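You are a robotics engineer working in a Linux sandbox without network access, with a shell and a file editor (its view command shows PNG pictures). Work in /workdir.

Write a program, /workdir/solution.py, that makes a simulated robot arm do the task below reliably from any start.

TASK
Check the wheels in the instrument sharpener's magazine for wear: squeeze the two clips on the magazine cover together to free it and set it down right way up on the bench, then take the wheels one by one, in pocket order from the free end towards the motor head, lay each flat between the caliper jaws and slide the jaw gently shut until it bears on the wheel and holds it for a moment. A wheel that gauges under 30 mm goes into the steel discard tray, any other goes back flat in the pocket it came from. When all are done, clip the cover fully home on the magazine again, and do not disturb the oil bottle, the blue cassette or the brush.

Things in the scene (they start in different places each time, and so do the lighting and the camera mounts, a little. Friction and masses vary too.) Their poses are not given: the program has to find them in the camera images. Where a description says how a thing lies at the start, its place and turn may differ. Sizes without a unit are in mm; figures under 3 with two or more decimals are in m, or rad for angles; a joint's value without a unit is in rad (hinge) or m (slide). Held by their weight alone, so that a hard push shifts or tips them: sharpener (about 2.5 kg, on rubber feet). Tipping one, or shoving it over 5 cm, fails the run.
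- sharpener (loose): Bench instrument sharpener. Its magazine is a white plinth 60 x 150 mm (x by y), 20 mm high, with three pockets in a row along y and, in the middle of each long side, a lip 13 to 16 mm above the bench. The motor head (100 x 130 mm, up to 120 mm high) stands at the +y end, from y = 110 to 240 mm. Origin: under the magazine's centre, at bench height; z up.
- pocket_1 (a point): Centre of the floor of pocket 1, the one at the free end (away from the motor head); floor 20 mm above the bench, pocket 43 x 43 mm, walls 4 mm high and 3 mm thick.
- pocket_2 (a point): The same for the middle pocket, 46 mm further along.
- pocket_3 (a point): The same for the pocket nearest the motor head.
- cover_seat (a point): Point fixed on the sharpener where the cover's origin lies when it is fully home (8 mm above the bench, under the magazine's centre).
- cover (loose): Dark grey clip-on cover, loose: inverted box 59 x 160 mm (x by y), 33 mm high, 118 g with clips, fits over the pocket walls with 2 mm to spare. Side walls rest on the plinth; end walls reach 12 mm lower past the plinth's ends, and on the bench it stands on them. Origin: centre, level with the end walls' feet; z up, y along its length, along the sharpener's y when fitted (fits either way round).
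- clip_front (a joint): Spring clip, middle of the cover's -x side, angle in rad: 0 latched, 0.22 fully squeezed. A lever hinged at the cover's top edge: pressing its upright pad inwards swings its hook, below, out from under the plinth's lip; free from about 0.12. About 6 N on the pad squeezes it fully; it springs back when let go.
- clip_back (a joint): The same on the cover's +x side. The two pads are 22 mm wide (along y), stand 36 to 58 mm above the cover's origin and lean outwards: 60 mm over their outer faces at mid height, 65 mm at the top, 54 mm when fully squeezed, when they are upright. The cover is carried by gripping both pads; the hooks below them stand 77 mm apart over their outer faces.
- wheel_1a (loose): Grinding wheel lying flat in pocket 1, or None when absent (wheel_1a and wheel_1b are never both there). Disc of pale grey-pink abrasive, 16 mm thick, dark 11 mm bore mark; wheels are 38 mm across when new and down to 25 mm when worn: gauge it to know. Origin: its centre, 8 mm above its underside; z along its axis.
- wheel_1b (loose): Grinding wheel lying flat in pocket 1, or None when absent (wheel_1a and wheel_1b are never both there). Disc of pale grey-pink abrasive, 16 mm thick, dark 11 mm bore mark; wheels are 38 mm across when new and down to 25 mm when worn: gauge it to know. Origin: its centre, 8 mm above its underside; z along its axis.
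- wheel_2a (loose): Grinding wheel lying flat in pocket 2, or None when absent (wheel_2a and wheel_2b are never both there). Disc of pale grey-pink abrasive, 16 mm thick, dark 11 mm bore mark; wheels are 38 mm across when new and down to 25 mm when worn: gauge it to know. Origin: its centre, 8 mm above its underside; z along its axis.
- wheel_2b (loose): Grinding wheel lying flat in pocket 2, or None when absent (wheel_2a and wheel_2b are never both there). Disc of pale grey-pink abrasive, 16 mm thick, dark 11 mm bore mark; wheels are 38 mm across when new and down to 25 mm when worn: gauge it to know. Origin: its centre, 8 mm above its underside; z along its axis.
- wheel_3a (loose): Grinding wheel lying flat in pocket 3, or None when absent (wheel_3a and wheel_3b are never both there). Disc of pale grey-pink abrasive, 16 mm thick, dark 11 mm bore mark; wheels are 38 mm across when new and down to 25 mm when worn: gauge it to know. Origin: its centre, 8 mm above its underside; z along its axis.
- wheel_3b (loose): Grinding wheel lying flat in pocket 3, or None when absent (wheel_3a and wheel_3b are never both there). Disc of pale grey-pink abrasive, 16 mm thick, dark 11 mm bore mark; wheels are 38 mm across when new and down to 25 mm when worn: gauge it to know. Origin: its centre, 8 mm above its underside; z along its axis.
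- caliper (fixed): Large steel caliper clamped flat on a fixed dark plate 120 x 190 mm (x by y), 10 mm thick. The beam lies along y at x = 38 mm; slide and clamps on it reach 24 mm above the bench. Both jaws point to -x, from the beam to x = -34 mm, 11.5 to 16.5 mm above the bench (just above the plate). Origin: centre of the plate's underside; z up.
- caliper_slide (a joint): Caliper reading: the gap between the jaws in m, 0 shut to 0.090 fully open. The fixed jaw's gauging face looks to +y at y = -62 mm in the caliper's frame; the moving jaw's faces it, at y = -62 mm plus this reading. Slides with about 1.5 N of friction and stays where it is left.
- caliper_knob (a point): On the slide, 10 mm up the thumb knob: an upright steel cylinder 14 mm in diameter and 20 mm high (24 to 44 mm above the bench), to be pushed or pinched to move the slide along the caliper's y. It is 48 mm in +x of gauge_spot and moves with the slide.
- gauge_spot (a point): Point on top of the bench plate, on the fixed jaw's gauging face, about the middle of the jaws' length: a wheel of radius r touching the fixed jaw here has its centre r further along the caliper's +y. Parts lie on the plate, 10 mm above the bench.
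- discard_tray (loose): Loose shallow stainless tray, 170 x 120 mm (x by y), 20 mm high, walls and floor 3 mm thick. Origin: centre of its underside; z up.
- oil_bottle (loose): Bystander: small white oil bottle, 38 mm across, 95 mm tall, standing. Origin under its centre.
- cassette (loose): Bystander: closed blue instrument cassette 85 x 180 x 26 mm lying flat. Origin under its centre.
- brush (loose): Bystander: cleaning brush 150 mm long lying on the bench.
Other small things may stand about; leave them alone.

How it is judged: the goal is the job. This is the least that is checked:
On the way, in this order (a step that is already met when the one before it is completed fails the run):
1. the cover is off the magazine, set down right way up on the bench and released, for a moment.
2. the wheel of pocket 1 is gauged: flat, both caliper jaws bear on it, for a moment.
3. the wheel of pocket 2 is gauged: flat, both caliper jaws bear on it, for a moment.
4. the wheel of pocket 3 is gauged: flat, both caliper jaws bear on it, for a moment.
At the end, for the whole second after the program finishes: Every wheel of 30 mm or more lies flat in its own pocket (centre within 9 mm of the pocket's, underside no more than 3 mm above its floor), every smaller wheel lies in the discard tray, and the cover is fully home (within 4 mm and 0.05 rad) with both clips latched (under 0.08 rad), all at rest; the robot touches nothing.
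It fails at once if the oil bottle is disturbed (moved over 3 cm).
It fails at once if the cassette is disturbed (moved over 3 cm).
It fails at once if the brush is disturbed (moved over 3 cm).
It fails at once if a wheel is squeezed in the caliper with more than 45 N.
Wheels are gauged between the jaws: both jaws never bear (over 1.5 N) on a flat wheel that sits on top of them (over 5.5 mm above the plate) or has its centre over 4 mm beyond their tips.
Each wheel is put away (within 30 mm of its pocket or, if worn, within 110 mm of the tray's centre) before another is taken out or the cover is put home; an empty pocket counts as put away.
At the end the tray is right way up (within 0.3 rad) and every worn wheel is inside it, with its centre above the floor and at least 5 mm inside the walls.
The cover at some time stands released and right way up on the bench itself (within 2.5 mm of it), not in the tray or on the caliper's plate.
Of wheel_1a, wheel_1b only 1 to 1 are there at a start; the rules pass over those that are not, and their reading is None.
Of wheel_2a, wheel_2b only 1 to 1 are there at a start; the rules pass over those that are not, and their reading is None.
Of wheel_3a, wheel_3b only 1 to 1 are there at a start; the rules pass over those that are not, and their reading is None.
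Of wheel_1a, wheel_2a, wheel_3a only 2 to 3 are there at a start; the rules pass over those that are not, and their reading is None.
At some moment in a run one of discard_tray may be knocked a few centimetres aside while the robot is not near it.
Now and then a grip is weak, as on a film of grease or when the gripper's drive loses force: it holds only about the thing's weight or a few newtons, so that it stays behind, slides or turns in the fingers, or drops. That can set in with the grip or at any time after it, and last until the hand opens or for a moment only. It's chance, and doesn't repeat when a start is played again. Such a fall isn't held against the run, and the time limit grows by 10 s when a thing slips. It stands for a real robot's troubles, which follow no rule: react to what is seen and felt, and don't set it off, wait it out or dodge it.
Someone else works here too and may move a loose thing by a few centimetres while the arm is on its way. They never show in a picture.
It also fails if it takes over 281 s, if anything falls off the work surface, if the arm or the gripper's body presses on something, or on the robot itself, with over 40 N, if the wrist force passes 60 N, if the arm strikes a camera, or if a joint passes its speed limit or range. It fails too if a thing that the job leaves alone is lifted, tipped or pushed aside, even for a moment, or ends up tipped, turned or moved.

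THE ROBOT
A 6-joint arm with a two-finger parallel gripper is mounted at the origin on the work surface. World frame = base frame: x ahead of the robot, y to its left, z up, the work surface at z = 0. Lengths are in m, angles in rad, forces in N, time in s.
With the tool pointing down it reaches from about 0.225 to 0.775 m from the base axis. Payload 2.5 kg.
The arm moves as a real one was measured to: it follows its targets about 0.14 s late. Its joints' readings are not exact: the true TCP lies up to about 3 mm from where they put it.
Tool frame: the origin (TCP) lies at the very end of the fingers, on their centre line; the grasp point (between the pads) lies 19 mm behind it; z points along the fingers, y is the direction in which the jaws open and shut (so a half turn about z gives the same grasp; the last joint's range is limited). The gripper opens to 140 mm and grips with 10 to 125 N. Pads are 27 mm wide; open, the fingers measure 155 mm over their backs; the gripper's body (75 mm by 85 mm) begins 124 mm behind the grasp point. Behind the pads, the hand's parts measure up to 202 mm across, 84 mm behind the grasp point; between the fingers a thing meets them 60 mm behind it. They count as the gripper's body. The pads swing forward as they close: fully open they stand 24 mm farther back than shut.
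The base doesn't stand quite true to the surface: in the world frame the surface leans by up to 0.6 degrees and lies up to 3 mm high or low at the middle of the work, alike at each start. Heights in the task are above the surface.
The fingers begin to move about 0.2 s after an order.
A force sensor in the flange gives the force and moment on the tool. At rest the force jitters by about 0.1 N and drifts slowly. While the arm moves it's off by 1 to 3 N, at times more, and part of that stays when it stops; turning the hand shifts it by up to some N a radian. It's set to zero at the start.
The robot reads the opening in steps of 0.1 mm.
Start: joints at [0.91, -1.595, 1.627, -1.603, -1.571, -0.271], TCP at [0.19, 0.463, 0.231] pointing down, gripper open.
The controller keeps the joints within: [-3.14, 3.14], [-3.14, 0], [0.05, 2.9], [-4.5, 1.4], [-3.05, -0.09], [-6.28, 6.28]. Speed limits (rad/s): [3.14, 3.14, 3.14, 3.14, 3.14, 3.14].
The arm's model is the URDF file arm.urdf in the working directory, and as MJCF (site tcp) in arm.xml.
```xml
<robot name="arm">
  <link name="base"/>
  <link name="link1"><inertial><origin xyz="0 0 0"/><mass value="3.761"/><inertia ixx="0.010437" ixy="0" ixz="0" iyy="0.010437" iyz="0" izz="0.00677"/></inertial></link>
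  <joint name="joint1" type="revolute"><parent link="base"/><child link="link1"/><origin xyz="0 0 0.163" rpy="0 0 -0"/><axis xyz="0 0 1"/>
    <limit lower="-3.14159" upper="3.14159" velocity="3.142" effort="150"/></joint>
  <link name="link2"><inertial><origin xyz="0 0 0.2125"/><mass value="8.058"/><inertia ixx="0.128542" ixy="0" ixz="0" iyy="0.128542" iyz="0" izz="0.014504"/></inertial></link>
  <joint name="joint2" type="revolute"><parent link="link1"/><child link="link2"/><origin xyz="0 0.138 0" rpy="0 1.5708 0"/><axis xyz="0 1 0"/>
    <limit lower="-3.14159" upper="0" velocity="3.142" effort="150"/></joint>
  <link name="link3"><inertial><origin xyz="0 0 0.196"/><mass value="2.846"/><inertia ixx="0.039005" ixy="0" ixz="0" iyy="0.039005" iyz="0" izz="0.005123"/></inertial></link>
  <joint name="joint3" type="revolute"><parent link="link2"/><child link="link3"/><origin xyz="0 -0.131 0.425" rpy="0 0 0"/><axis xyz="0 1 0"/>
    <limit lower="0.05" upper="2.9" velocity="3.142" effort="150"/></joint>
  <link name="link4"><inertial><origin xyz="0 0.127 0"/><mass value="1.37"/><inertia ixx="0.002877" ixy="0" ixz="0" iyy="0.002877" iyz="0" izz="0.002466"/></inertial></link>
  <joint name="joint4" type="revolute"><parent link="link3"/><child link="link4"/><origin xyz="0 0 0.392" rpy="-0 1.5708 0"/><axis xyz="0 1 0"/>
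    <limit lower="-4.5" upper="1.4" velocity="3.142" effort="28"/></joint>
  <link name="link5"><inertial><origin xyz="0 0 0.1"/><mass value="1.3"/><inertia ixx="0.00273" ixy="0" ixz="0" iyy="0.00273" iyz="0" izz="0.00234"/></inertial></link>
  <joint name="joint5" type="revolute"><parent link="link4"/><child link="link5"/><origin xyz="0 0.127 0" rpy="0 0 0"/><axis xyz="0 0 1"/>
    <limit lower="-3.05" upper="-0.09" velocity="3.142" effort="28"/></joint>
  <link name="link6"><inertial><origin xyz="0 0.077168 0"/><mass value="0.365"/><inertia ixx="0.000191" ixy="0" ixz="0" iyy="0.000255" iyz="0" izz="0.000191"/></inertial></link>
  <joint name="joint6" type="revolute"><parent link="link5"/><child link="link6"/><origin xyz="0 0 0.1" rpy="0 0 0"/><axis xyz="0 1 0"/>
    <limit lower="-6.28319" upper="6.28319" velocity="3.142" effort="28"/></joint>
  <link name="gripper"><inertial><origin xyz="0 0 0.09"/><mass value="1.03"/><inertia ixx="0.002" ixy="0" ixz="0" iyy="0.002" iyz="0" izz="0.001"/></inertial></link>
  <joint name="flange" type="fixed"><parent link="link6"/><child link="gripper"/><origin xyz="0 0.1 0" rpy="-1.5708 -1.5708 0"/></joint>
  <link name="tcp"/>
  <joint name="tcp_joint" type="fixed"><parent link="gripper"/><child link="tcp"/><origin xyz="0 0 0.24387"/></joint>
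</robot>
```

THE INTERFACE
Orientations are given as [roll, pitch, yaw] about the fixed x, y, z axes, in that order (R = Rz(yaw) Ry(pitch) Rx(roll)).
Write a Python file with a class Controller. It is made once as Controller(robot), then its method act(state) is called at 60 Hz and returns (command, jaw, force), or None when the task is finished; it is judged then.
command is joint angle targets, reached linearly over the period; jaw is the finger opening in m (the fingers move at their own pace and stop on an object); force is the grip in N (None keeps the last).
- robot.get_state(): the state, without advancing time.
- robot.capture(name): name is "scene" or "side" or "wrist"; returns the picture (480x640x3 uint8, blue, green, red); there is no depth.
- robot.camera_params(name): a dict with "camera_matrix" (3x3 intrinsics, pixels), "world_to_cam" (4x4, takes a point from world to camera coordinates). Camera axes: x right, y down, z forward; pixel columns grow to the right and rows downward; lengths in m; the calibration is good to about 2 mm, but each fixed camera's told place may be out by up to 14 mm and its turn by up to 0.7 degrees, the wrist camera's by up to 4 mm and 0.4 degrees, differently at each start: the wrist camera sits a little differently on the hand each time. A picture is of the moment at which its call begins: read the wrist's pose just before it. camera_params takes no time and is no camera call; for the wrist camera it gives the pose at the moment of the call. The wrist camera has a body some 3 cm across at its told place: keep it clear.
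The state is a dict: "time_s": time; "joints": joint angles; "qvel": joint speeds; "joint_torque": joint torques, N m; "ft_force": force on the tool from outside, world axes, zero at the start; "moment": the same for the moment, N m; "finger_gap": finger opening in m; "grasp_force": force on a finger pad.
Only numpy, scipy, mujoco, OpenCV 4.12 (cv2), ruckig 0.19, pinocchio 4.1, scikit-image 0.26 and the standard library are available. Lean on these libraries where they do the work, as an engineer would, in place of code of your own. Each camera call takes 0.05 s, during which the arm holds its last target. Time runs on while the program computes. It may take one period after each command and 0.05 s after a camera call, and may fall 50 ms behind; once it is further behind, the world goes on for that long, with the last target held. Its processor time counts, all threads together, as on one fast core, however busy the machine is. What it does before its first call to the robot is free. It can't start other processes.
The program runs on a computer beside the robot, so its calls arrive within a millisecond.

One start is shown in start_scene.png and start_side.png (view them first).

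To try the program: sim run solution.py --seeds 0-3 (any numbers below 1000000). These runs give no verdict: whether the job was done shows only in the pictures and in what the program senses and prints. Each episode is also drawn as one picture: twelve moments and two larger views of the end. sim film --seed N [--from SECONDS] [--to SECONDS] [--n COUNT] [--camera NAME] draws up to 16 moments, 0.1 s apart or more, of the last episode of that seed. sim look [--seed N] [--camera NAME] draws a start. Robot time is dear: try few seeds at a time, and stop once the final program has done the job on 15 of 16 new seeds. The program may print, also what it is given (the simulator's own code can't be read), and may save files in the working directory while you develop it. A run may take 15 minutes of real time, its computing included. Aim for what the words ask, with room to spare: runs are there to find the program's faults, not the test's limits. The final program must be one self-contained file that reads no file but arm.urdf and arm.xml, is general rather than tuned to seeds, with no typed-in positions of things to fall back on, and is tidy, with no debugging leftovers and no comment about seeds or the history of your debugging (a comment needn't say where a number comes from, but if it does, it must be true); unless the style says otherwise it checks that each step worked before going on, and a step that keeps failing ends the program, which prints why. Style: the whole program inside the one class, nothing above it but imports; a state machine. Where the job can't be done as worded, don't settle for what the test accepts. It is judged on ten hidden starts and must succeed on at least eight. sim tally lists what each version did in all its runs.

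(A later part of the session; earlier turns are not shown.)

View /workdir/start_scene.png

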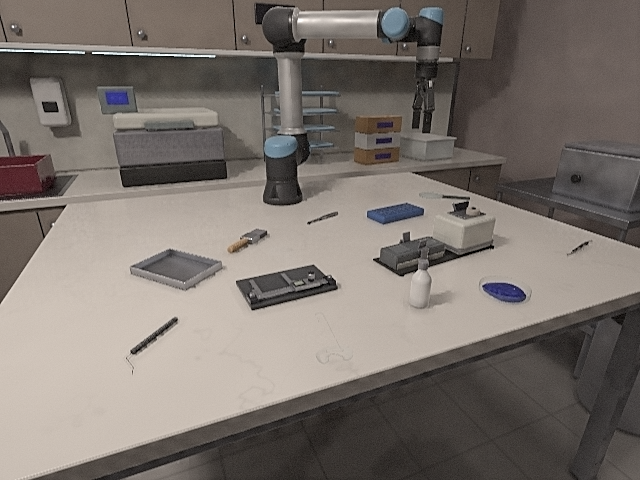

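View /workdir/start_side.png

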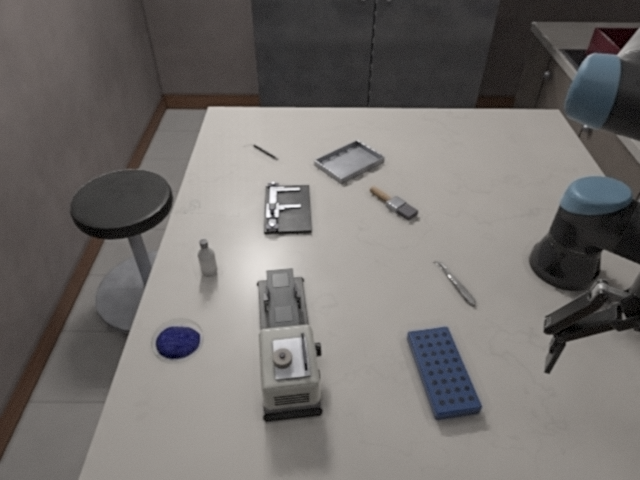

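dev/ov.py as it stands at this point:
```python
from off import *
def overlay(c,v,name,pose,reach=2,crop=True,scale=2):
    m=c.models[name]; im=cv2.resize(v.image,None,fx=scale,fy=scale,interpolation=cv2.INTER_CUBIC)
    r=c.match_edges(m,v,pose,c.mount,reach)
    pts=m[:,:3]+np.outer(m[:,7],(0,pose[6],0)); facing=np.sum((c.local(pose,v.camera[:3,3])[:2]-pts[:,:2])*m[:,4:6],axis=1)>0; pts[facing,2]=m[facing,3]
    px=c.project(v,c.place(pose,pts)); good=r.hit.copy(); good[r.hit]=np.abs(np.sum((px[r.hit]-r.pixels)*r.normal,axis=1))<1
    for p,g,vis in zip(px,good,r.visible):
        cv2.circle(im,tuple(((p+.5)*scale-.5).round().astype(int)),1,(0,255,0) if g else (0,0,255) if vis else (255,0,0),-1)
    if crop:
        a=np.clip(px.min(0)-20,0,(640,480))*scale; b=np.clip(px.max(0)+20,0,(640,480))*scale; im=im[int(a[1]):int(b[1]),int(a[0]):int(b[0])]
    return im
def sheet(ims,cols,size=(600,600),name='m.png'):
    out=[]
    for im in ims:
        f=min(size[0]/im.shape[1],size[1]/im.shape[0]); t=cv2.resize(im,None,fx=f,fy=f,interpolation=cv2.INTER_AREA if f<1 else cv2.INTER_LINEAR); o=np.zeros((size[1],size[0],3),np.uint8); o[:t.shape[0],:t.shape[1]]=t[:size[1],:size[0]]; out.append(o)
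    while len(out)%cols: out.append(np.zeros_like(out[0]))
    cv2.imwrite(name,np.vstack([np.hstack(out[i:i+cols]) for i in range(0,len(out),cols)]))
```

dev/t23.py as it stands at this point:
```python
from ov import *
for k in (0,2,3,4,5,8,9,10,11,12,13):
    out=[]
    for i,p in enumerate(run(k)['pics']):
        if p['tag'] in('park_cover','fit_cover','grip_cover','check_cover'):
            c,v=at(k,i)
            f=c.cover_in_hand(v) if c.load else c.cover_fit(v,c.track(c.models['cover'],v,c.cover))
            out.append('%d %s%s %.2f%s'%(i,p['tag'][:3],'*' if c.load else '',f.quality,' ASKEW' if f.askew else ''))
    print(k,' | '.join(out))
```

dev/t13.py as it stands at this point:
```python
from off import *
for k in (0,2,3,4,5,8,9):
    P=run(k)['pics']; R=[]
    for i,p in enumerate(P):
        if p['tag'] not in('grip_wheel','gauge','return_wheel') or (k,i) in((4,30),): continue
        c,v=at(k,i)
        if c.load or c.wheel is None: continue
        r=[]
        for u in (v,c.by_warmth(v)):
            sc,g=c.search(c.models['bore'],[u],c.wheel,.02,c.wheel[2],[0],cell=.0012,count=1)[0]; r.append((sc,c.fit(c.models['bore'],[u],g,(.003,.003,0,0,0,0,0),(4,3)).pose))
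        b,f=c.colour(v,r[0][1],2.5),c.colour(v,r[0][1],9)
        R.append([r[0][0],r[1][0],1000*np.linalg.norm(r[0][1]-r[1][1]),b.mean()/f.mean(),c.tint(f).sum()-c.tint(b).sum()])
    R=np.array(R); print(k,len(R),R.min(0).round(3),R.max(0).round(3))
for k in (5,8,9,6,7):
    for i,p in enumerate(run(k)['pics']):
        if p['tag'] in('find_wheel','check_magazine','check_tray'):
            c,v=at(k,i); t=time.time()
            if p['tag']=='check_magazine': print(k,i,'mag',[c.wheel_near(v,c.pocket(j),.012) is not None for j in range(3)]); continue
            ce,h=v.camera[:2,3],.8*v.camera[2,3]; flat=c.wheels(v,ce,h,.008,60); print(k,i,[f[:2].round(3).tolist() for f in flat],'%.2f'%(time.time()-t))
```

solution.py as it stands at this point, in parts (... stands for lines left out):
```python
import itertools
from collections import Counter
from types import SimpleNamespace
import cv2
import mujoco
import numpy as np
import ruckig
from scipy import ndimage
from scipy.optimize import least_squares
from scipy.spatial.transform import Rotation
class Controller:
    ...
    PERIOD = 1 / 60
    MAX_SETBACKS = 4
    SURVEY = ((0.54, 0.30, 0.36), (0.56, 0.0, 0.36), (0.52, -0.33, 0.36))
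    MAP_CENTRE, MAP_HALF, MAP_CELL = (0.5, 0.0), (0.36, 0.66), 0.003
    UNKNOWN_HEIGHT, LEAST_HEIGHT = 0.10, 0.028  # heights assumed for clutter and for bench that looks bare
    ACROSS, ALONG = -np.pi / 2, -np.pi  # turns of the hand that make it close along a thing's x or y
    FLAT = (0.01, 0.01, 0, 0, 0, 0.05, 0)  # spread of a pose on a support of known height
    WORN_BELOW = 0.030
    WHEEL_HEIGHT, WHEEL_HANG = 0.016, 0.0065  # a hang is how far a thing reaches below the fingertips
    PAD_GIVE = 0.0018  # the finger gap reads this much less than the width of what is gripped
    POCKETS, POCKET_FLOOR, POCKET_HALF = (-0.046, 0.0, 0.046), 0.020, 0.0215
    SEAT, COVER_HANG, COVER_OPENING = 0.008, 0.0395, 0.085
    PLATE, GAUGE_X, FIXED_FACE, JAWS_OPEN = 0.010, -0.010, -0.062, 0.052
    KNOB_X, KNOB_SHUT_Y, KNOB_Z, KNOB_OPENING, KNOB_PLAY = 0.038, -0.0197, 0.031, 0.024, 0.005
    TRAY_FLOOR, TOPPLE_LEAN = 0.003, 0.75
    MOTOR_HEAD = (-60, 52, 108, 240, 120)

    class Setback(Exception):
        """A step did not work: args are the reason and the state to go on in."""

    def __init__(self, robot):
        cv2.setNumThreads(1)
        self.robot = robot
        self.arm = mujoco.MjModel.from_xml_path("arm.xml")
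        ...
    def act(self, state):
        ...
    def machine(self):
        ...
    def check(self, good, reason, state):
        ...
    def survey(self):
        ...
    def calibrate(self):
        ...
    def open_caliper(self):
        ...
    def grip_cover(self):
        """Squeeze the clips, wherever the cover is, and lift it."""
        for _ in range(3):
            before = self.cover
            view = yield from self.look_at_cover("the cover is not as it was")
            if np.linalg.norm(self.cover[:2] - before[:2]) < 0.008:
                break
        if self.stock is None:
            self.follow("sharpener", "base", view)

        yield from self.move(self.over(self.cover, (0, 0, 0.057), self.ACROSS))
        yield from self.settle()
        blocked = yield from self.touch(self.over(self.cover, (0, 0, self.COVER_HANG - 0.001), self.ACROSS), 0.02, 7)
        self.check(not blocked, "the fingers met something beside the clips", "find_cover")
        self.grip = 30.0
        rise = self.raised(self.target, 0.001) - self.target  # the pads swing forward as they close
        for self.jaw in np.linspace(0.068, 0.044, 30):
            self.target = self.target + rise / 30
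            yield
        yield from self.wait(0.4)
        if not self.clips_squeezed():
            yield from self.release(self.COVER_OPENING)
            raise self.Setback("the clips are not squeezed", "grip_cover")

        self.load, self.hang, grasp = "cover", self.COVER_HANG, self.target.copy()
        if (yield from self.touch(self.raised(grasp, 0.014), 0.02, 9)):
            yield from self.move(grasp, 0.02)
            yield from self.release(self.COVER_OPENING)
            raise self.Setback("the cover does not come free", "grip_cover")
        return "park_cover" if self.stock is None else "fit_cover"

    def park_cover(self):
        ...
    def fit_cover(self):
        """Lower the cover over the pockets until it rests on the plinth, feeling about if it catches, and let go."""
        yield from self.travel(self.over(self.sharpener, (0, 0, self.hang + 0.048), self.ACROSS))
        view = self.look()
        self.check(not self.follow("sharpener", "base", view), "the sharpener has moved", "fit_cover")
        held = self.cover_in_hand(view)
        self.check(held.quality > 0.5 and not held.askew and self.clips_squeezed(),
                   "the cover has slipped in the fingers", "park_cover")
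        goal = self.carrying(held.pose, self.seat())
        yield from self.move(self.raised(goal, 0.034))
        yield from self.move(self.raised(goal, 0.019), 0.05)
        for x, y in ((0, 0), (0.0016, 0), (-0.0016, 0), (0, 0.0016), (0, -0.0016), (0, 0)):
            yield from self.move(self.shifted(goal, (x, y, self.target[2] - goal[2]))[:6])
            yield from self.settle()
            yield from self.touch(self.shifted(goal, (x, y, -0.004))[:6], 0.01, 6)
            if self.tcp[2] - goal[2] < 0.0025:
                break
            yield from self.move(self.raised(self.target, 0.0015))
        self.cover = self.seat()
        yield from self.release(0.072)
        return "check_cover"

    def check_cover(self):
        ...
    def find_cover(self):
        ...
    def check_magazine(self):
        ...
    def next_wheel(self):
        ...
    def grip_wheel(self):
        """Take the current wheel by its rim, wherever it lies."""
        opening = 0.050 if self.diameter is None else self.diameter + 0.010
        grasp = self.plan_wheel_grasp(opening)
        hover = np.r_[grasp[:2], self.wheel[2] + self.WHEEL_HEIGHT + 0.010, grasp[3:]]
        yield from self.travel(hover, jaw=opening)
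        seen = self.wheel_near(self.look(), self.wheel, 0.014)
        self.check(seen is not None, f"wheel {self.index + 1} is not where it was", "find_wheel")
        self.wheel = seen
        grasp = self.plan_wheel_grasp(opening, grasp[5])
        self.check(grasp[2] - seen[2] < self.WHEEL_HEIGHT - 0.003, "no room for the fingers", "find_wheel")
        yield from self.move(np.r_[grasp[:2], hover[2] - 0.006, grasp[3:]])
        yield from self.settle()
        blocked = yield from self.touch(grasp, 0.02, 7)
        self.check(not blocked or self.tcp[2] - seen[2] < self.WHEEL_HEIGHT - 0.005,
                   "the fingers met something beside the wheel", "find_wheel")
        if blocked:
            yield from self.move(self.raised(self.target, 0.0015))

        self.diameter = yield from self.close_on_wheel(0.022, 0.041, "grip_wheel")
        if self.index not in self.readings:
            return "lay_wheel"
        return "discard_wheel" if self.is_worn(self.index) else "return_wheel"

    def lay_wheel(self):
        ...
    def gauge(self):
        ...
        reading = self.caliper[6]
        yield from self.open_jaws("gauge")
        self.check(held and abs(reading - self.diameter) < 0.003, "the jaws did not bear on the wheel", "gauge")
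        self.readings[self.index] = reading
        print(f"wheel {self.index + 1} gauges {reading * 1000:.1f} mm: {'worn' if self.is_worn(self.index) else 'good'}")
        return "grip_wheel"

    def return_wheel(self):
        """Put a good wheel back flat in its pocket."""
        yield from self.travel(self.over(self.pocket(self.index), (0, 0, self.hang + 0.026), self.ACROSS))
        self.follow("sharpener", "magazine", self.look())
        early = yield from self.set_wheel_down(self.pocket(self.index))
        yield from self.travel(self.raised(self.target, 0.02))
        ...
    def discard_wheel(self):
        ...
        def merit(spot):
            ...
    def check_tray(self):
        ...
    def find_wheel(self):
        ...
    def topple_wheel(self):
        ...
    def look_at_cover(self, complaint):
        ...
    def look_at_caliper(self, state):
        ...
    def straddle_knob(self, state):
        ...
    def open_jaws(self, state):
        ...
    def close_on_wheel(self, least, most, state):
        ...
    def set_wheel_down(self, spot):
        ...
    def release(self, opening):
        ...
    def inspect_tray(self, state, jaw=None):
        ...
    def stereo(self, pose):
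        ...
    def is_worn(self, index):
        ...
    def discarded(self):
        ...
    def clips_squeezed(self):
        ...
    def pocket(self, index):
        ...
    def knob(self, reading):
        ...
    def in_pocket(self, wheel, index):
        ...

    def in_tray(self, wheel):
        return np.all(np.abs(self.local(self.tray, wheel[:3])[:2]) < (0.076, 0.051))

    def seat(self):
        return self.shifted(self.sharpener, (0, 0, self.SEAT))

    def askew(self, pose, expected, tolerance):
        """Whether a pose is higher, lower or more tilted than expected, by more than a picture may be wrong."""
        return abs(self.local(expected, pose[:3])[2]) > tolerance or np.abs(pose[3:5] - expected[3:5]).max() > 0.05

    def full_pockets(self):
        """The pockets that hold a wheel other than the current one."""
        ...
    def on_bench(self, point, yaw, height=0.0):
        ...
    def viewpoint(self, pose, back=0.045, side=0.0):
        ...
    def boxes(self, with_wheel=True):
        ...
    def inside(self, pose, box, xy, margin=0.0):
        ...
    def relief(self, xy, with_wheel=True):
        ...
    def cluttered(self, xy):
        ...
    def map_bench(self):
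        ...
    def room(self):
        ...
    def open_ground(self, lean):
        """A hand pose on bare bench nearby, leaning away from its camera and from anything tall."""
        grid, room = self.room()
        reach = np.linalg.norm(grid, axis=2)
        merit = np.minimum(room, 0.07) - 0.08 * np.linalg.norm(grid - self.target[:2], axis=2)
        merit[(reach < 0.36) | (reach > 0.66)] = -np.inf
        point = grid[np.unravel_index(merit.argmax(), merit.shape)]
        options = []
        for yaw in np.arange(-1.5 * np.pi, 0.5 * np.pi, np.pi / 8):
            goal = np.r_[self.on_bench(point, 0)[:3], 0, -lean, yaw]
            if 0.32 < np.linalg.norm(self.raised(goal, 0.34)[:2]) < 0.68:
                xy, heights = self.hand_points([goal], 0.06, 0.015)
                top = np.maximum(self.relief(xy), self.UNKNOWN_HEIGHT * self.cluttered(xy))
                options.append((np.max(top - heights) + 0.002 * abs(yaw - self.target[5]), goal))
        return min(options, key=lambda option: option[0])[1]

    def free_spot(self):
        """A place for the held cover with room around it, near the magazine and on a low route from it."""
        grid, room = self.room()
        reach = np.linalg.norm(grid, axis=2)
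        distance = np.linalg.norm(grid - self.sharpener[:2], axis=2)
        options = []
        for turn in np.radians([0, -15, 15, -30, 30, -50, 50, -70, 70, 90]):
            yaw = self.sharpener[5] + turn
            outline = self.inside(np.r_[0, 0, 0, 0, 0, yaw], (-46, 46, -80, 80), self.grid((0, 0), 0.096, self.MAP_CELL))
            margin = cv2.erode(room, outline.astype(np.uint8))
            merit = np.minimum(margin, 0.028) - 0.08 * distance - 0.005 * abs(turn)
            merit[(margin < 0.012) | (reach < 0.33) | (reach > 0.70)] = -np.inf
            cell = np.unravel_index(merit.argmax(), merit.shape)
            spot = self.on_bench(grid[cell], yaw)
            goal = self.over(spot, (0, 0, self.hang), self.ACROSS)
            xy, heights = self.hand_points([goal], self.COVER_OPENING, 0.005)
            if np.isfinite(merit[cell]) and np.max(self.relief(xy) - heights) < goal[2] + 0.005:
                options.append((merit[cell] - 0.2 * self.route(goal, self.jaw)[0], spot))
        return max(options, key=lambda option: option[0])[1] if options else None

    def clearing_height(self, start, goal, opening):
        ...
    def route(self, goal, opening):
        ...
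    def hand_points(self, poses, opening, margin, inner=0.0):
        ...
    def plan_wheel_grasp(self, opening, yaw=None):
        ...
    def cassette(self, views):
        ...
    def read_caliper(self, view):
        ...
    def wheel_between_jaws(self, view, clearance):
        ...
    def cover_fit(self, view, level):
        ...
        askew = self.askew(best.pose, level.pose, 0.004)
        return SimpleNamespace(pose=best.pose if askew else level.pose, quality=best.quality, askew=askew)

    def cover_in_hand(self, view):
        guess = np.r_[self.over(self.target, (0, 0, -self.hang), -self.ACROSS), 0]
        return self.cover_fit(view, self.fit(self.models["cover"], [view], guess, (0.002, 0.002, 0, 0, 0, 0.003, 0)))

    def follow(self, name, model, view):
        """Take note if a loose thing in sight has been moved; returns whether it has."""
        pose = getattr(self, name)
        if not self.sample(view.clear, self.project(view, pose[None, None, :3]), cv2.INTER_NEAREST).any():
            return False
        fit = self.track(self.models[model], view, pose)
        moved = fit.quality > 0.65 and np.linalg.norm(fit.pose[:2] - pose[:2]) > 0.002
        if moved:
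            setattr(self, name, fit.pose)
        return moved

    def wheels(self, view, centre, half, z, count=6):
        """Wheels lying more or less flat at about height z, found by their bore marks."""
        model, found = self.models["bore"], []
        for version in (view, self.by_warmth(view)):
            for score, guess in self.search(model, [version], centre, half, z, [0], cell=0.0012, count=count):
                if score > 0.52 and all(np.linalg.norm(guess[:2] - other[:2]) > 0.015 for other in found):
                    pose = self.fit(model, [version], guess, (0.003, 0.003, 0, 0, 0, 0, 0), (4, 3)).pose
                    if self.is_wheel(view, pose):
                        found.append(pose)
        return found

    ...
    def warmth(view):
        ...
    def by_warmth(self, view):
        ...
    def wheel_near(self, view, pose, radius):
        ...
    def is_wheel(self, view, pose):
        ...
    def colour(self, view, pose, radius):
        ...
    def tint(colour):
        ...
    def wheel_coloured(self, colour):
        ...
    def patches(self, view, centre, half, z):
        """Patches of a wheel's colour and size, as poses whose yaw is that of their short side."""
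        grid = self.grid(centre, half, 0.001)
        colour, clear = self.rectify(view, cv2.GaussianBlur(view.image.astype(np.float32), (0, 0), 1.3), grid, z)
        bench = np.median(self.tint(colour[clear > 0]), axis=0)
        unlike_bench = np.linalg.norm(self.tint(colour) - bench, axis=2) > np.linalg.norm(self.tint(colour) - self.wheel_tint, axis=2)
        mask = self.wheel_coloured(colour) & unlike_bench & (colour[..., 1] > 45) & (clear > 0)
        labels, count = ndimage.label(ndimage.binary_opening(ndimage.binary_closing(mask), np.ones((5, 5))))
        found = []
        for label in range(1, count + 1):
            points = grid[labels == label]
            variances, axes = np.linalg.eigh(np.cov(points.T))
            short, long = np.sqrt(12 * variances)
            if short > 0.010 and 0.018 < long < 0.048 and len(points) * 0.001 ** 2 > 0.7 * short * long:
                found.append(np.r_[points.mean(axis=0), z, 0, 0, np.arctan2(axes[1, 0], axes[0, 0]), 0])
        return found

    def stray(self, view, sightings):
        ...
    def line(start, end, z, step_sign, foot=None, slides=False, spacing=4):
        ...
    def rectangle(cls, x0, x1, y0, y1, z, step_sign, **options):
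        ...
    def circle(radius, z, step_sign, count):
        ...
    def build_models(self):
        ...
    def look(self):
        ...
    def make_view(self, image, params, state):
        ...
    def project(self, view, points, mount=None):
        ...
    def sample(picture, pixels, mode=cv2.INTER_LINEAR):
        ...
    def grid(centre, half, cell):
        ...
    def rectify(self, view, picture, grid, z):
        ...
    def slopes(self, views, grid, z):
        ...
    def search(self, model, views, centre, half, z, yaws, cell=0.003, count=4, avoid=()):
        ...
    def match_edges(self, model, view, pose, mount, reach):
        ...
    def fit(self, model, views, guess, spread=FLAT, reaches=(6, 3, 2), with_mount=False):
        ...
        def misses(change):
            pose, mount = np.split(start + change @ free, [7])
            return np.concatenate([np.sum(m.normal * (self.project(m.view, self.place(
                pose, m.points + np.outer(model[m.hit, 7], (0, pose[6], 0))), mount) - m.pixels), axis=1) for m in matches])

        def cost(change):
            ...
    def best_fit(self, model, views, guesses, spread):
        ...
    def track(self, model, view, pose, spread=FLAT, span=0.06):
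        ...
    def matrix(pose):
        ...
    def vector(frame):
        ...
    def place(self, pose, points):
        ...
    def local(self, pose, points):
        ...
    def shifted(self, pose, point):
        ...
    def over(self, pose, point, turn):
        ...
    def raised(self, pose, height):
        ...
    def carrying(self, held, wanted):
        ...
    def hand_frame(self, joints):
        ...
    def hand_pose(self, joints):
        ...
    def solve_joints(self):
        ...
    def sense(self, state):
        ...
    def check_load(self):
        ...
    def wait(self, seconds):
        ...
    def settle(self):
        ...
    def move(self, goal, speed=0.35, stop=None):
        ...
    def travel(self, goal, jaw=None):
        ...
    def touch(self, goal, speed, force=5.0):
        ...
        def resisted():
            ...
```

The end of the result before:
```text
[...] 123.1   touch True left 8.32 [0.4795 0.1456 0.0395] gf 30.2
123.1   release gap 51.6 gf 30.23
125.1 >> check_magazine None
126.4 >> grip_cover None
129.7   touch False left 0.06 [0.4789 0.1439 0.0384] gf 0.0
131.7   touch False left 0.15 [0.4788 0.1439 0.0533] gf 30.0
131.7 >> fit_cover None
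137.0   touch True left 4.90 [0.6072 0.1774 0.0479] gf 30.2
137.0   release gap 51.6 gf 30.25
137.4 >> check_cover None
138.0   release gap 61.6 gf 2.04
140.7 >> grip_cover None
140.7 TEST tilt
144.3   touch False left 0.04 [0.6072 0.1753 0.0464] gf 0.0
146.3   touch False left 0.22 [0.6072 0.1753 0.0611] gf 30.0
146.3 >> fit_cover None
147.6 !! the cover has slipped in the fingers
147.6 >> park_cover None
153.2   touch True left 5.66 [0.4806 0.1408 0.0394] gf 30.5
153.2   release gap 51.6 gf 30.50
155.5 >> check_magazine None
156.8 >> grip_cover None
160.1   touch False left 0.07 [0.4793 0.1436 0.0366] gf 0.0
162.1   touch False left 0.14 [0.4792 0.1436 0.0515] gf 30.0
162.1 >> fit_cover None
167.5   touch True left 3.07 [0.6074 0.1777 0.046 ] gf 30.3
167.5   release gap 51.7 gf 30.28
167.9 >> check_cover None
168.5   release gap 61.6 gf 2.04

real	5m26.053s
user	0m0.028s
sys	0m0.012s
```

```bash
cd /workdir && grep -E 'pic|fit base|fit magazine|!!' data/r14.txt | cut -c1-140 | sed -n 10,90p
```

```bash
cd /workdir && cat > dev/t24.py <<'E'
from ov import *
ims=[]
I=[i for i,p in enumerate(run(14)['pics']) if p['tag']=='fit_cover']
for i in I[:2]+I[4:8]:
    c,v=at(14,i); f=c.track(c.models['base'],v,c.sharpener); print(i,f.quality,f.pose,c.sharpener)
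    ims.append(overlay(c,v,'base',f.pose))
sheet(ims,6,(330,700))
E
python3 dev/t24.py
```

View /workdir/m.png

```text
23.5   pic 9
23.5     fit base 0.89 [ 0.607   0.1785 -0.0005 -0.0002  0.0007  0.1604  0.    ] d [-0.1387 -0.3877  0.    ] 
30.1   pic 10
33.8   pic 11
35.1   pic 12
35.1     fit magazine 1.00 [ 0.607   0.1784 -0.0005 -0.0002  0.0007  0.1599  0.    ] d [-0.1553 -0.4275  0.    ] 
36.3   pic 13
42.1   pic 14
42.1     fit base 0.50 [ 0.6069  0.1782 -0.0005 -0.0002  0.0007  0.1647  0.    ] d [-0.044  -0.2804  0.    ] 
42.1     fit base 0.50 [ 0.6069  0.1782 -0.0005 -0.0002  0.0007  0.1647  0.    ] d [-0.042   1.7163  0.    ] 
42.1     fit base 0.28 [ 0.6127  0.143  -0.0005 -0.0002  0.0007  0.1608  0.    ] d [-0.2055 -1.4379  0.    ] 
42.1     fit base 0.78 [ 0.6087  0.1679 -0.0005 -0.0002  0.0007  0.1602  0.    ] d [-0.2146  3.4571  0.    ] 
42.1     fit base 0.00 [ 0.6145  0.1323 -0.0005 -0.0002  0.0007  0.1608  0.    ] d [-0.4775 -0.1027  0.    ] 
42.1 !! the sharpener has moved
42.8   pic 15
42.8     fit base 0.06 [ 0.6088  0.1676 -0.0005 -0.0002  0.0007  0.1607  0.    ] d [ 0.0307 -0.2999  0.    ] 
42.8     fit base 0.88 [ 0.6076  0.1749 -0.0005 -0.0002  0.0007  0.1591  0.    ] d [-1.0911  0.968   0.    ] 
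42.8     fit base 0.06 [ 0.6145  0.1326 -0.0005 -0.0002  0.0007  0.1613  0.    ] d [-0.2695  4.7145  0.    ] 
42.8     fit base 0.06 [ 0.6133  0.1398 -0.0005 -0.0002  0.0007  0.1612  0.    ] d [ 0.545  -0.0573  0.    ] 
42.8     fit base 0.00 [ 0.6175  0.1137 -0.0005 -0.0002  0.0007  0.16    0.    ] d [-1.2542 -0.2084  0.    ] 
42.8 !! the sharpener has moved
43.4   pic 16
43.4     fit base 0.91 [ 0.607   0.1784 -0.0005 -0.0002  0.0007  0.1613  0.    ] d [-0.6324  3.5198  0.    ] 
43.4 !! the sharpener has moved
43.9   pic 17
43.9     fit base 0.89 [ 0.6068  0.1775 -0.0005 -0.0002  0.0007  0.1722  0.    ] d [-0.2206 -0.8742  0.    ] 
54.8   pic 18
54.8     fit base 1.00 [ 0.607   0.1785 -0.0005 -0.0002  0.0007  0.1601  0.    ] d [-0.0583  0.138   0.    ] 
57.0   pic 19
61.9   pic 20
61.9     fit base 0.50 [ 0.6069  0.1781 -0.0005 -0.0002  0.0007  0.1671  0.    ] d [-0.1574 -0.3209  0.    ] 
61.9     fit base 0.50 [ 0.607   0.1782 -0.0005 -0.0002  0.0007  0.164   0.    ] d [-0.066   1.8215  0.    ] 
61.9     fit base 0.28 [ 0.6127  0.1432 -0.0005 -0.0002  0.0007  0.1615  0.    ] d [-0.2795  2.8501  0.    ] 
61.9     fit base 0.72 [ 0.6087  0.1679 -0.0005 -0.0002  0.0007  0.1615  0.    ] d [-0.2957  3.4974  0.    ] 
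61.9     fit base 0.06 [ 0.6116  0.1501 -0.0005 -0.0002  0.0007  0.1604  0.    ] d [ 0.618  -2.3168  0.    ] 
61.9 !! the sharpener has moved
62.5   pic 21
62.5     fit base 0.00 [ 0.6087  0.1679 -0.0005 -0.0002  0.0007  0.1607  0.    ] d [0.0158 0.0038 0.    ] 
62.5     fit base 0.86 [ 0.6077  0.1747 -0.0005 -0.0002  0.0007  0.1601  0.    ] d [-1.0515  0.7909  0.    ] 
62.5     fit base 0.11 [ 0.614   0.1356 -0.0005 -0.0002  0.0007  0.1613  0.    ] d [-0.7365  1.7524  0.    ] 
62.5     fit base 0.00 [ 0.6162  0.1218 -0.0005 -0.0002  0.0007  0.1615  0.    ] d [-0.4871 -0.0929  0.    ] 
62.5     fit base 0.22 [ 0.6096  0.163  -0.0005 -0.0002  0.0007  0.1595  0.    ] d [0.8344 3.1087 0.    ] 
62.5 !! the sharpener has moved
63.1   pic 22
63.1     fit base 0.91 [ 0.607   0.1784 -0.0005 -0.0002  0.0007  0.1608  0.    ] d [-0.6561  3.7782  0.    ] 
63.1 !! the sharpener has moved
63.6   pic 23
63.6     fit base 0.50 [ 0.6069  0.1781 -0.0005 -0.0002  0.0007  0.1667  0.    ] d [-0.1395 -0.371   0.    ] 
63.6     fit base 0.50 [ 0.6069  0.1782 -0.0005 -0.0002  0.0007  0.1641  0.    ] d [-0.0639  1.7196  0.    ] 
63.6     fit base 0.06 [ 0.6135  0.1388 -0.0005 -0.0002  0.0007  0.1608  0.    ] d [0.4463 0.323  0.    ] 
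63.6     fit base 0.11 [ 0.612   0.1479 -0.0005 -0.0002  0.0007  0.1601  0.    ] d [ 0.9698 -2.5791  0.    ] 
63.6     fit base 0.78 [ 0.6087  0.1678 -0.0005 -0.0002  0.0007  0.1605  0.    ] d [-0.2648  3.4002  0.    ] 
63.6 !! the sharpener has moved
64.3   pic 24
64.3     fit base 0.06 [ 0.6088  0.1676 -0.0005 -0.0002  0.0007  0.1608  0.    ] d [ 0.0192 -0.2538  0.    ] 
64.3     fit base 0.86 [ 0.6077  0.1746 -0.0005 -0.0002  0.0007  0.1599  0.    ] d [-1.0798  0.7807  0.    ] 
64.3     fit base 0.06 [ 0.6146  0.1317 -0.0005 -0.0002  0.0007  0.1603  0.    ] d [-0.137   3.8167  0.    ] 
64.3     fit base 0.06 [ 0.6135  0.1384 -0.0005 -0.0002  0.0007  0.1597  0.    ] d [ 0.7565 -1.4751  0.    ] 
64.3     fit base 0.00 [ 0.6175  0.1136 -0.0005 -0.0002  0.0007  0.1592  0.    ] d [-1.2866 -0.212   0.    ] 
64.3 !! the sharpener has moved
64.9   pic 25
64.9     fit base 0.91 [ 0.607   0.1784 -0.0005 -0.0002  0.0007  0.1606  0.    ] d [-0.653   3.8074  0.    ] 
64.9 !! the sharpener has moved
65.4   pic 26
65.4     fit base 0.91 [ 0.6068  0.1777 -0.0005 -0.0002  0.0007  0.1723  0.    ] d [-0.2386 -0.7703  0.    ] 
71.4   pic 27
71.4     fit base 0.94 [ 0.607   0.1785 -0.0005 -0.0002  0.0007  0.1598  0.    ] d [-0.0628  0.0845  0.    ] 
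73.8   pic 28
78.7   pic 29
78.7     fit base 0.91 [ 0.6071  0.1783 -0.0005 -0.0002  0.0007  0.1606  0.    ] d [ 0.0376 -0.1392  0.    ] 
90.9   pic 30
90.9     fit base 1.00 [ 0.6056  0.1782 -0.0005 -0.0002  0.0007  0.156   0.    ] d [-1.4249 -0.2552  0.    ] 
93.2   pic 31
98.1   pic 32
98.1     fit base 0.61 [ 0.6055  0.1777 -0.0005 -0.0002  0.0007  0.162   0.    ] d [-1.4892 -0.7123  0.    ] 
98.1     fit base 0.61 [ 0.6055  0.1777 -0.0005 -0.0002  0.0007  0.162   0.    ] d [2.5095 1.294  0.    ] 
98.1     fit base 0.17 [ 0.6111  0.1431 -0.0005 -0.0002  0.0007  0.1559  0.    ] d [-1.8661  6.6968  0.    ] 
98.1     fit base 0.11 [ 0.6102  0.1495 -0.0005 -0.0002  0.0007  0.1577  0.    ] d [-0.8556  1.0284  0.    ] 
98.1     fit base 0.56 [ 0.6073  0.1676 -0.0005 -0.0002  0.0007  0.1575  0.    ] d [0.2617 3.1987 0.    ] 
111.1   pic 33
111.1     fit base 1.00 [ 0.6066  0.1774 -0.0005 -0.0002  0.0007  0.1599  0.    ] d [-0.4154 -1.0773  0.    ]
```

```text
14 0.7777777777777778 [ 0.6087  0.1679 -0.0005 -0.0002  0.0007  0.1602  0.    ] [ 0.607   0.1784 -0.0005 -0.0002  0.0007  0.1599  0.    ]
15 0.8823529411764706 [ 0.6076  0.1749 -0.0005 -0.0002  0.0007  0.1591  0.    ] [ 0.6087  0.1679 -0.0005 -0.0002  0.0007  0.1602  0.    ]
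20 0.7222222222222222 [ 0.6087  0.1679 -0.0005 -0.0002  0.0007  0.1615  0.    ] [ 0.607   0.1784 -0.0005 -0.0002  0.0007  0.1613  0.    ]
21 0.8571428571428571 [ 0.6077  0.1747 -0.0005 -0.0002  0.0007  0.1601  0.    ] [ 0.6087  0.1679 -0.0005 -0.0002  0.0007  0.1615  0.    ]
22 0.9117647058823529 [ 0.607   0.1784 -0.0005 -0.0002  0.0007  0.1608  0.    ] [ 0.6077  0.1747 -0.0005 -0.0002  0.0007  0.1601  0.    ]
23 0.7777777777777778 [ 0.6087  0.1678 -0.0005 -0.0002  0.0007  0.1605  0.    ] [ 0.607   0.1784 -0.0005 -0.0002  0.0007  0.1608  0.    ]
```

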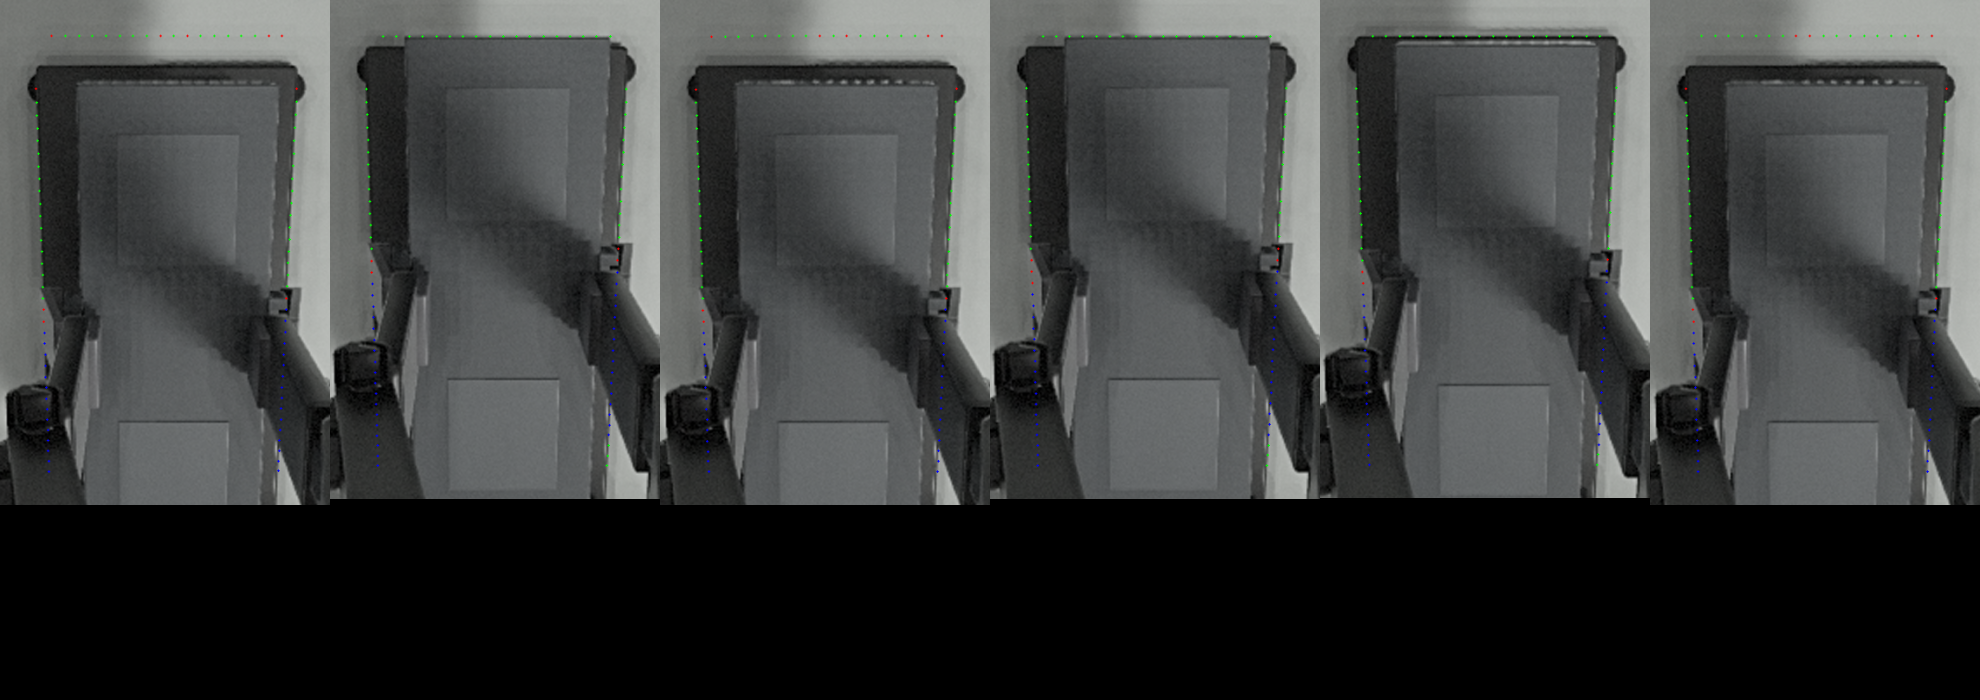

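```bash
cd /workdir && python3 - <<'E'
s=open('solution.py').read()
def rep(a,b):
    global s
    assert s.count(a)==1,a
    s=s.replace(a,b)
old=s[s.index('    def follow('):s.index('    def wheels(')]
rep(old,'''    def follow(self, name, model, view, least=0.002):
        """Take note if a loose thing in sight has plainly been moved; returns whether it has."""
        pose, model = getattr(self, name), self.models[model]
        if not self.sample(view.clear, self.project(view, pose[None, None, :3]), cv2.INTER_NEAREST).any():
            return False
        near, far = self.fit(model, [view], pose), self.track(model, view, pose)
        fit = far if far.quality > 2 * near.quality else near
        moved = fit.quality > 0.65 and np.linalg.norm(fit.pose[:2] - pose[:2]) > least
        if moved:
            setattr(self, name, fit.pose)
        return moved

''')
rep('''        self.check(not self.follow("sharpener", "base", view), "the sharpener has moved", "fit_cover")''',
    '''        self.check(not self.follow("sharpener", "base", view, 0.005), "the sharpener has moved", "park_cover")''')
rep('''        self.follow("sharpener", "base", view)
        ends = [(0, -0.08, 0), (0, 0.08, 0)]
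        offset = np.abs(self.place(self.cover, ends) - self.place(self.seat(), ends)).max()
        self.check(offset < 0.003, "the cover is not fully home", "find_cover")
''','''        if not self.cover_home():
            self.follow("sharpener", "base", view, 0.0)
        self.check(self.cover_home(), "the cover is not fully home", "find_cover")
''')
rep('''    def askew(self, pose''','''    def cover_home(self):
        ends = [(0, -0.08, 0), (0, 0.08, 0)]
        return np.abs(self.place(self.cover, ends) - self.place(self.seat(), ends)).max() < 0.003

    def askew(self, pose''')
rep('''        return "park_cover" if self.stock is None else "fit_cover"
''','''        from_magazine = np.linalg.norm(self.cover[:2] - self.sharpener[:2]) < 0.07
        return "park_cover" if self.stock is None or from_magazine else "fit_cover"
''')
rep('''"""Squeeze the clips, wherever the cover is, and lift it."""''','''"""Squeeze the clips, wherever the cover is, and lift it. It is only fitted to a magazine just checked."""''')
rep('''            self.follow("sharpener", "base", view)

        yield from self.move(self.over(self.cover, (0, 0, 0.057)''','''            self.follow("sharpener", "base", view, 0.005)

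        yield from self.move(self.over(self.cover, (0, 0, 0.057)''')
open('solution.py','w').write(s)
E
cat > dev/t25.py <<'E'
from ov import *
for k in (10,11,12,13,14):
    out=[]
    for i,p in enumerate(run(k)['pics']):
        if p['tag'] in('fit_cover','return_wheel') and p['mem']['load'] and not(k==14 and i in(15,16,17,21,22,24,25,26)):
            m='base' if p['tag']=='fit_cover' else 'magazine'
            c,v=at(k,i); true=c.sharpener.copy(); s='%d %s %s'%(i,m[0],c.follow('sharpener',m,v,.005 if m=='base' else .002))
            for d in ((.025,.01),(0,.03),(0,-.025)):
                c.sharpener=c.shifted(true,(*d,0)); r=c.follow('sharpener',m,v,.005); s+=' %.0f'%(1000*np.linalg.norm(c.sharpener[:2]-true[:2]))
            out.append(s)
    print(k,' | '.join(out))
E
python3 dev/t25.py
```

```text
10 18 m False 27 0 0 | 25 m False 0 0 0 | 29 b False 0 0 0
11 30 b False 0 0 0
12 18 m False 27 1 1 | 33 m False 0 0 0 | 37 b False 0 0 0
13 37 b False 0 0 0
14 14 b False 1 1 25 | 20 b False 11 11 11 | 23 b False 11 11 11 | 29 b False 0 0 0 | 32 b False 27 30 25 | 35 b False 27 6 25 | 40 b False 1 1 25 | 43 b False 11 30 11 | 48 b False 0 0 0
```

```bash
cd /workdir && awk 'length>120{print FILENAME":"FNR": "length": "$0}' solution.py; python3 - <<'E'
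import ast,re
s=open('solution.py').read(); t=ast.parse(s)
c=[n for n in t.body if isinstance(n,ast.ClassDef)][0]
names=[n.name for n in c.body if isinstance(n,ast.FunctionDef)]+re.findall(r'\b[A-Z][A-Z_]{2,}\b',s[:s.index('class Setback')])
for n in sorted(set(names)):
    k=len(re.findall(r'\b'+n+r'\b',s))
    if k<2: print('unused',n)
for a in sorted(set(re.findall(r'self\.([a-z_]+)',s))-set(names)):
    if len(re.findall(r'self\.'+a+r'\b',s))<2: print('attr',a)
E
python3 -m pyflakes solution.py 2>&1 | head; wc -l solution.py; grep -n '#' solution.py | grep -v -- '-----'
```

```text
solution.py:251: 121:         fits = [self.fit(model, views, guess, (0.01, 0.01, 0.01, 0.2, 0.1, 0.05, 0), (12, 8, 4, 2)) for guess in guesses]
solution.py:341: 121:         print(f"wheel {self.index + 1} gauges {reading * 1000:.1f} mm: {'worn' if self.is_worn(self.index) else 'good'}")
solution.py:643: 121:             outline = self.inside(np.r_[0, 0, 0, 0, 0, yaw], (-46, 46, -80, 80), self.grid((0, 0), 0.096, self.MAP_CELL))
solution.py:670: 122:                     level = max(self.clearing_height(self.target, via, opening), self.clearing_height(via, goal, opening))
solution.py:802: 134:         unlike_bench = np.linalg.norm(self.tint(colour) - bench, axis=2) > np.linalg.norm(self.tint(colour) - self.wheel_tint, axis=2)
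solution.py:860: 130:         cover = np.vstack([lid, rectangle(-18, 18, 26, 66, 33.5, 0, spacing=6), rectangle(-18, 18, -66, -26, 33.5, 0, spacing=6)])
solution.py:890: 122:         links = [(y + 0.002, tip + 0.064), (y + 0.036, tip + 0.07), (0.07, 0.15), (0.006, 0.15), (y - 0.001, tip + 0.075)]
solution.py:910: 123:         return np.stack(np.meshgrid(*(c + cell * np.arange(-n, n + 1) for c, n in zip(centre, counts)), indexing="ij"), -1)
solution.py:997: 124:                 pose, m.points + np.outer(model[m.hit, 7], (0, pose[6], 0))), mount) - m.pixels), axis=1) for m in matches])
solution.py:1083: 123:             error = np.r_[wanted[:3, 3] - frame[:3, 3], Rotation.from_matrix(wanted[:3, :3] @ frame[:3, :3].T).as_rotvec()]
unused __init__
unused act
1167 solution.py
30:    UNKNOWN_HEIGHT, LEAST_HEIGHT = 0.10, 0.028  # heights assumed for clutter and for bench that looks bare
31:    ACROSS, ALONG = -np.pi / 2, -np.pi  # turns of the hand that make it close along a thing's x or y
32:    FLAT = (0.01, 0.01, 0, 0, 0, 0.05, 0)  # spread of a pose on a support of known height
35:    WHEEL_HEIGHT, WHEEL_HANG = 0.016, 0.0065  # a hang is how far a thing reaches below the fingertips
36:    PAD_GIVE = 0.0018  # the finger gap reads this much less than the width of what is gripped
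54:        self.mount = np.zeros(6)  # correction to the wrist camera's told pose
57:        self.stock = None  # the pockets that held a wheel when the cover came off
58:        self.index = self.diameter = None  # pocket and gripped width of the wheel being dealt with
175:        rise = self.raised(self.target, 0.001) - self.target  # the pads swing forward as they close
827:    # A row is one edge point: x, y, z, the z of the face's foot (the outline when that face is in view),
828:    # the outward normal (2), the sign of the brightness step along it (0: either), and 1 if on the slide.
863:        plinth = rectangle(-30.2, 30.2, -75.3, 75.3, 20, -1, foot=6)  # white looks a little larger than it is
```

```bash
cd /workdir && python3 - <<'E'
s=open('solution.py').read()
def rep(a,b):
    global s
    assert s.count(a)==1,a
    s=s.replace(a,b)
rep('''        fits = [self.fit(model, views, guess, (0.01, 0.01, 0.01, 0.2, 0.1, 0.05, 0), (12, 8, 4, 2)) for guess in guesses]
''','''        spread = (0.01, 0.01, 0.01, 0.2, 0.1, 0.05, 0)
        fits = [self.fit(model, views, guess, spread, (12, 8, 4, 2)) for guess in guesses]
''')
rep('''        print(f"wheel {self.index + 1} gauges {reading * 1000:.1f} mm: {'worn' if self.is_worn(self.index) else 'good'}")
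''','''        verdict = "worn" if self.is_worn(self.index) else "good"
        print(f"wheel {self.index + 1} gauges {reading * 1000:.1f} mm: {verdict}")
''')
rep('''        options = []
        for turn in np.radians([0, -15''','''        options, cells = [], self.grid((0, 0), 0.096, self.MAP_CELL)
        for turn in np.radians([0, -15''')
rep('''(-46, 46, -80, 80), self.grid((0, 0), 0.096, self.MAP_CELL))''','''(-46, 46, -80, 80), cells)''')
rep('''max(self.clearing_height(self.target, via, opening), self.clearing_height(via, goal, opening))''',
    '''max(self.clearing_height(via, end, opening) for end in (self.target, goal))''')
rep('''        bench = np.median(self.tint(colour[clear > 0]), axis=0)
        unlike_bench = np.linalg.norm(self.tint(colour) - bench, axis=2) > np.linalg.norm(self.tint(colour) - self.wheel_tint, axis=2)
''','''        tint = self.tint(colour)
        bench = np.median(tint[clear > 0], axis=0)
        unlike_bench = np.linalg.norm(tint - bench, axis=2) > np.linalg.norm(tint - self.wheel_tint, axis=2)
''')
rep('''        cover = np.vstack([lid, rectangle(-18, 18, 26, 66, 33.5, 0, spacing=6), rectangle(-18, 18, -66, -26, 33.5, 0, spacing=6)])
''','''        cover = np.vstack([lid] + [rectangle(-18, 18, y, y + 40, 33.5, 0, spacing=6) for y in (26, -66)])
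''')
rep('''(0.07, 0.15), (0.006, 0.15), (y - 0.001, tip + 0.075)]''','''(0.07, 0.15), (0.006, 0.15),
                 (y - 0.001, tip + 0.075)]''')
rep('''        return np.stack(np.meshgrid(*(c + cell * np.arange(-n, n + 1) for c, n in zip(centre, counts)), indexing="ij"), -1)
''','''        axes = [middle + cell * np.arange(-count, count + 1) for middle, count in zip(centre, counts)]
        return np.stack(np.meshgrid(*axes, indexing="ij"), -1)
''')
rep('''            return np.concatenate([np.sum(m.normal * (self.project(m.view, self.place(
                pose, m.points + np.outer(model[m.hit, 7], (0, pose[6], 0))), mount) - m.pixels), axis=1) for m in matches])
''','''            placed = [self.place(pose, m.points + np.outer(model[m.hit, 7], (0, pose[6], 0))) for m in matches]
            return np.concatenate([np.sum(m.normal * (self.project(m.view, points, mount) - m.pixels), axis=1)
                                   for m, points in zip(matches, placed)])
''')
rep('''            error = np.r_[wanted[:3, 3] - frame[:3, 3], Rotation.from_matrix(wanted[:3, :3] @ frame[:3, :3].T).as_rotvec()]
            self.joints = self.joints + np.linalg.solve(jacobian, error)
''','''            turn = Rotation.from_matrix(wanted[:3, :3] @ frame[:3, :3].T).as_rotvec()
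            self.joints = self.joints + np.linalg.solve(jacobian, np.r_[wanted[:3, 3] - frame[:3, 3], turn])
''')
open('solution.py','w').write(s)
E
awk 'length>120' solution.py; python3 dev/t23.py | tail -3; python3 dev/t13.py | sed -n 8,16p; cp solution.py dev/v1.py; time sim run solution.py --seeds 100-103
```

```text
11 9 gri 0.98 | 10 par* 0.87 | 11 par 0.95 | 29 gri 0.92 | 30 fit* 0.68 | 31 che 1.00
12 9 gri 1.00 | 10 par* 0.77 | 11 par 0.85 | 36 gri 0.85 | 37 fit* 0.83 | 38 che 1.00
13 9 gri 0.91 | 10 par* 0.88 | 11 par 0.97 | 36 gri 0.98 | 37 fit* 0.83 | 38 che 0.89
5 12 mag [True, True, True]
5 14 [[0.671, -0.157]] 0.42
5 15 [[0.671, -0.156]] 0.13
5 16 [[0.671, -0.154], [0.634, 0.163]] 0.13
5 38 [[0.387, -0.39]] 0.09
5 39 mag [True, True, False]
8 15 mag [True, False, True]
8 17 [] 0.14
8 19 [[0.253, -0.267]] 0.23
seed 100: ran (153.29 s, 2.91 s of it while the program computed)
  peaks (forces smoothed over 0.04 s; joint_speed as a share of its limit): {'wrist_N': 13.84, 'joint_speed': 0.59}; upsets: ['discard_tray knocked at 19.3 s']
  printed:
    wheels in pockets [1, 2, 3]
    43.2 s, lay_wheel: the wheel may have landed on a jaw
    wheel 1 gauges 25.9 mm: worn
    wheel 2 gauges 34.0 mm: good
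    98.2 s, grip_wheel: no firm grip on the wheel
    wheel 3 gauges 38.1 mm: good
    152.0 s: job done
seed 101: ran (144.92 s, 2.31 s of it while the program computed)
  peaks (forces smoothed over 0.04 s; joint_speed as a share of its limit): {'wrist_N': 15.59, 'joint_speed': 0.59}; upsets: ['discard_tray knocked at 32.3 s']
  printed:
    wheels in pockets [1, 2, 3]
    wheel 1 gauges 36.1 mm: good
    wheel 2 gauges 27.0 mm: worn
    wheel 3 gauges 24.9 mm: worn
    143.6 s: job done
seed 102: ran (36.22 s, 1.95 s of it while the program computed)
  peaks (forces smoothed over 0.04 s; joint_speed as a share of its limit): {'wrist_N': 15.84, 'joint_speed': 0.58}; upsets: ['discard_tray was moved 26 mm at 9.3 s']
  printed:
    20.6 s, open_caliper: the caliper did not open
    24.3 s, open_caliper: the caliper did not open
    27.8 s, open_caliper: the caliper did not open
    31.4 s, open_caliper: the caliper did not open
    34.9 s, open_caliper: the caliper did not open
    giving up: open_caliper keeps failing (the caliper did not open)
seed 103: ran (151.86 s, 2.48 s of it while the program computed)
  peaks (forces smoothed over 0.04 s; joint_speed as a share of its limit): {'wrist_N': 10.42, 'joint_speed': 0.58}; upsets: ['discard_tray was moved 18 mm at 8.6 s', 'discard_tray knocked at 35.3 s']
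  printed:
    wheels in pockets [1, 2, 3]
    wheel 1 gauges 36.1 mm: good
    71.5 s, lay_wheel: the wheel may have landed on a jaw
    wheel 2 gauges 27.1 mm: worn
    wheel 3 gauges 25.0 mm: worn
    150.6 s: job done
seed 100 drawn, picture: /workdir/pics/film_29_100.png
seed 101 drawn, picture: /workdir/pics/film_29_101.png
seed 102 drawn, picture: /workdir/pics/film_29_102.png
seed 103 drawn, picture: /workdir/pics/film_29_103.png
4 run

real	5m58.989s
user	0m0.032s
sys	0m0.042s
```

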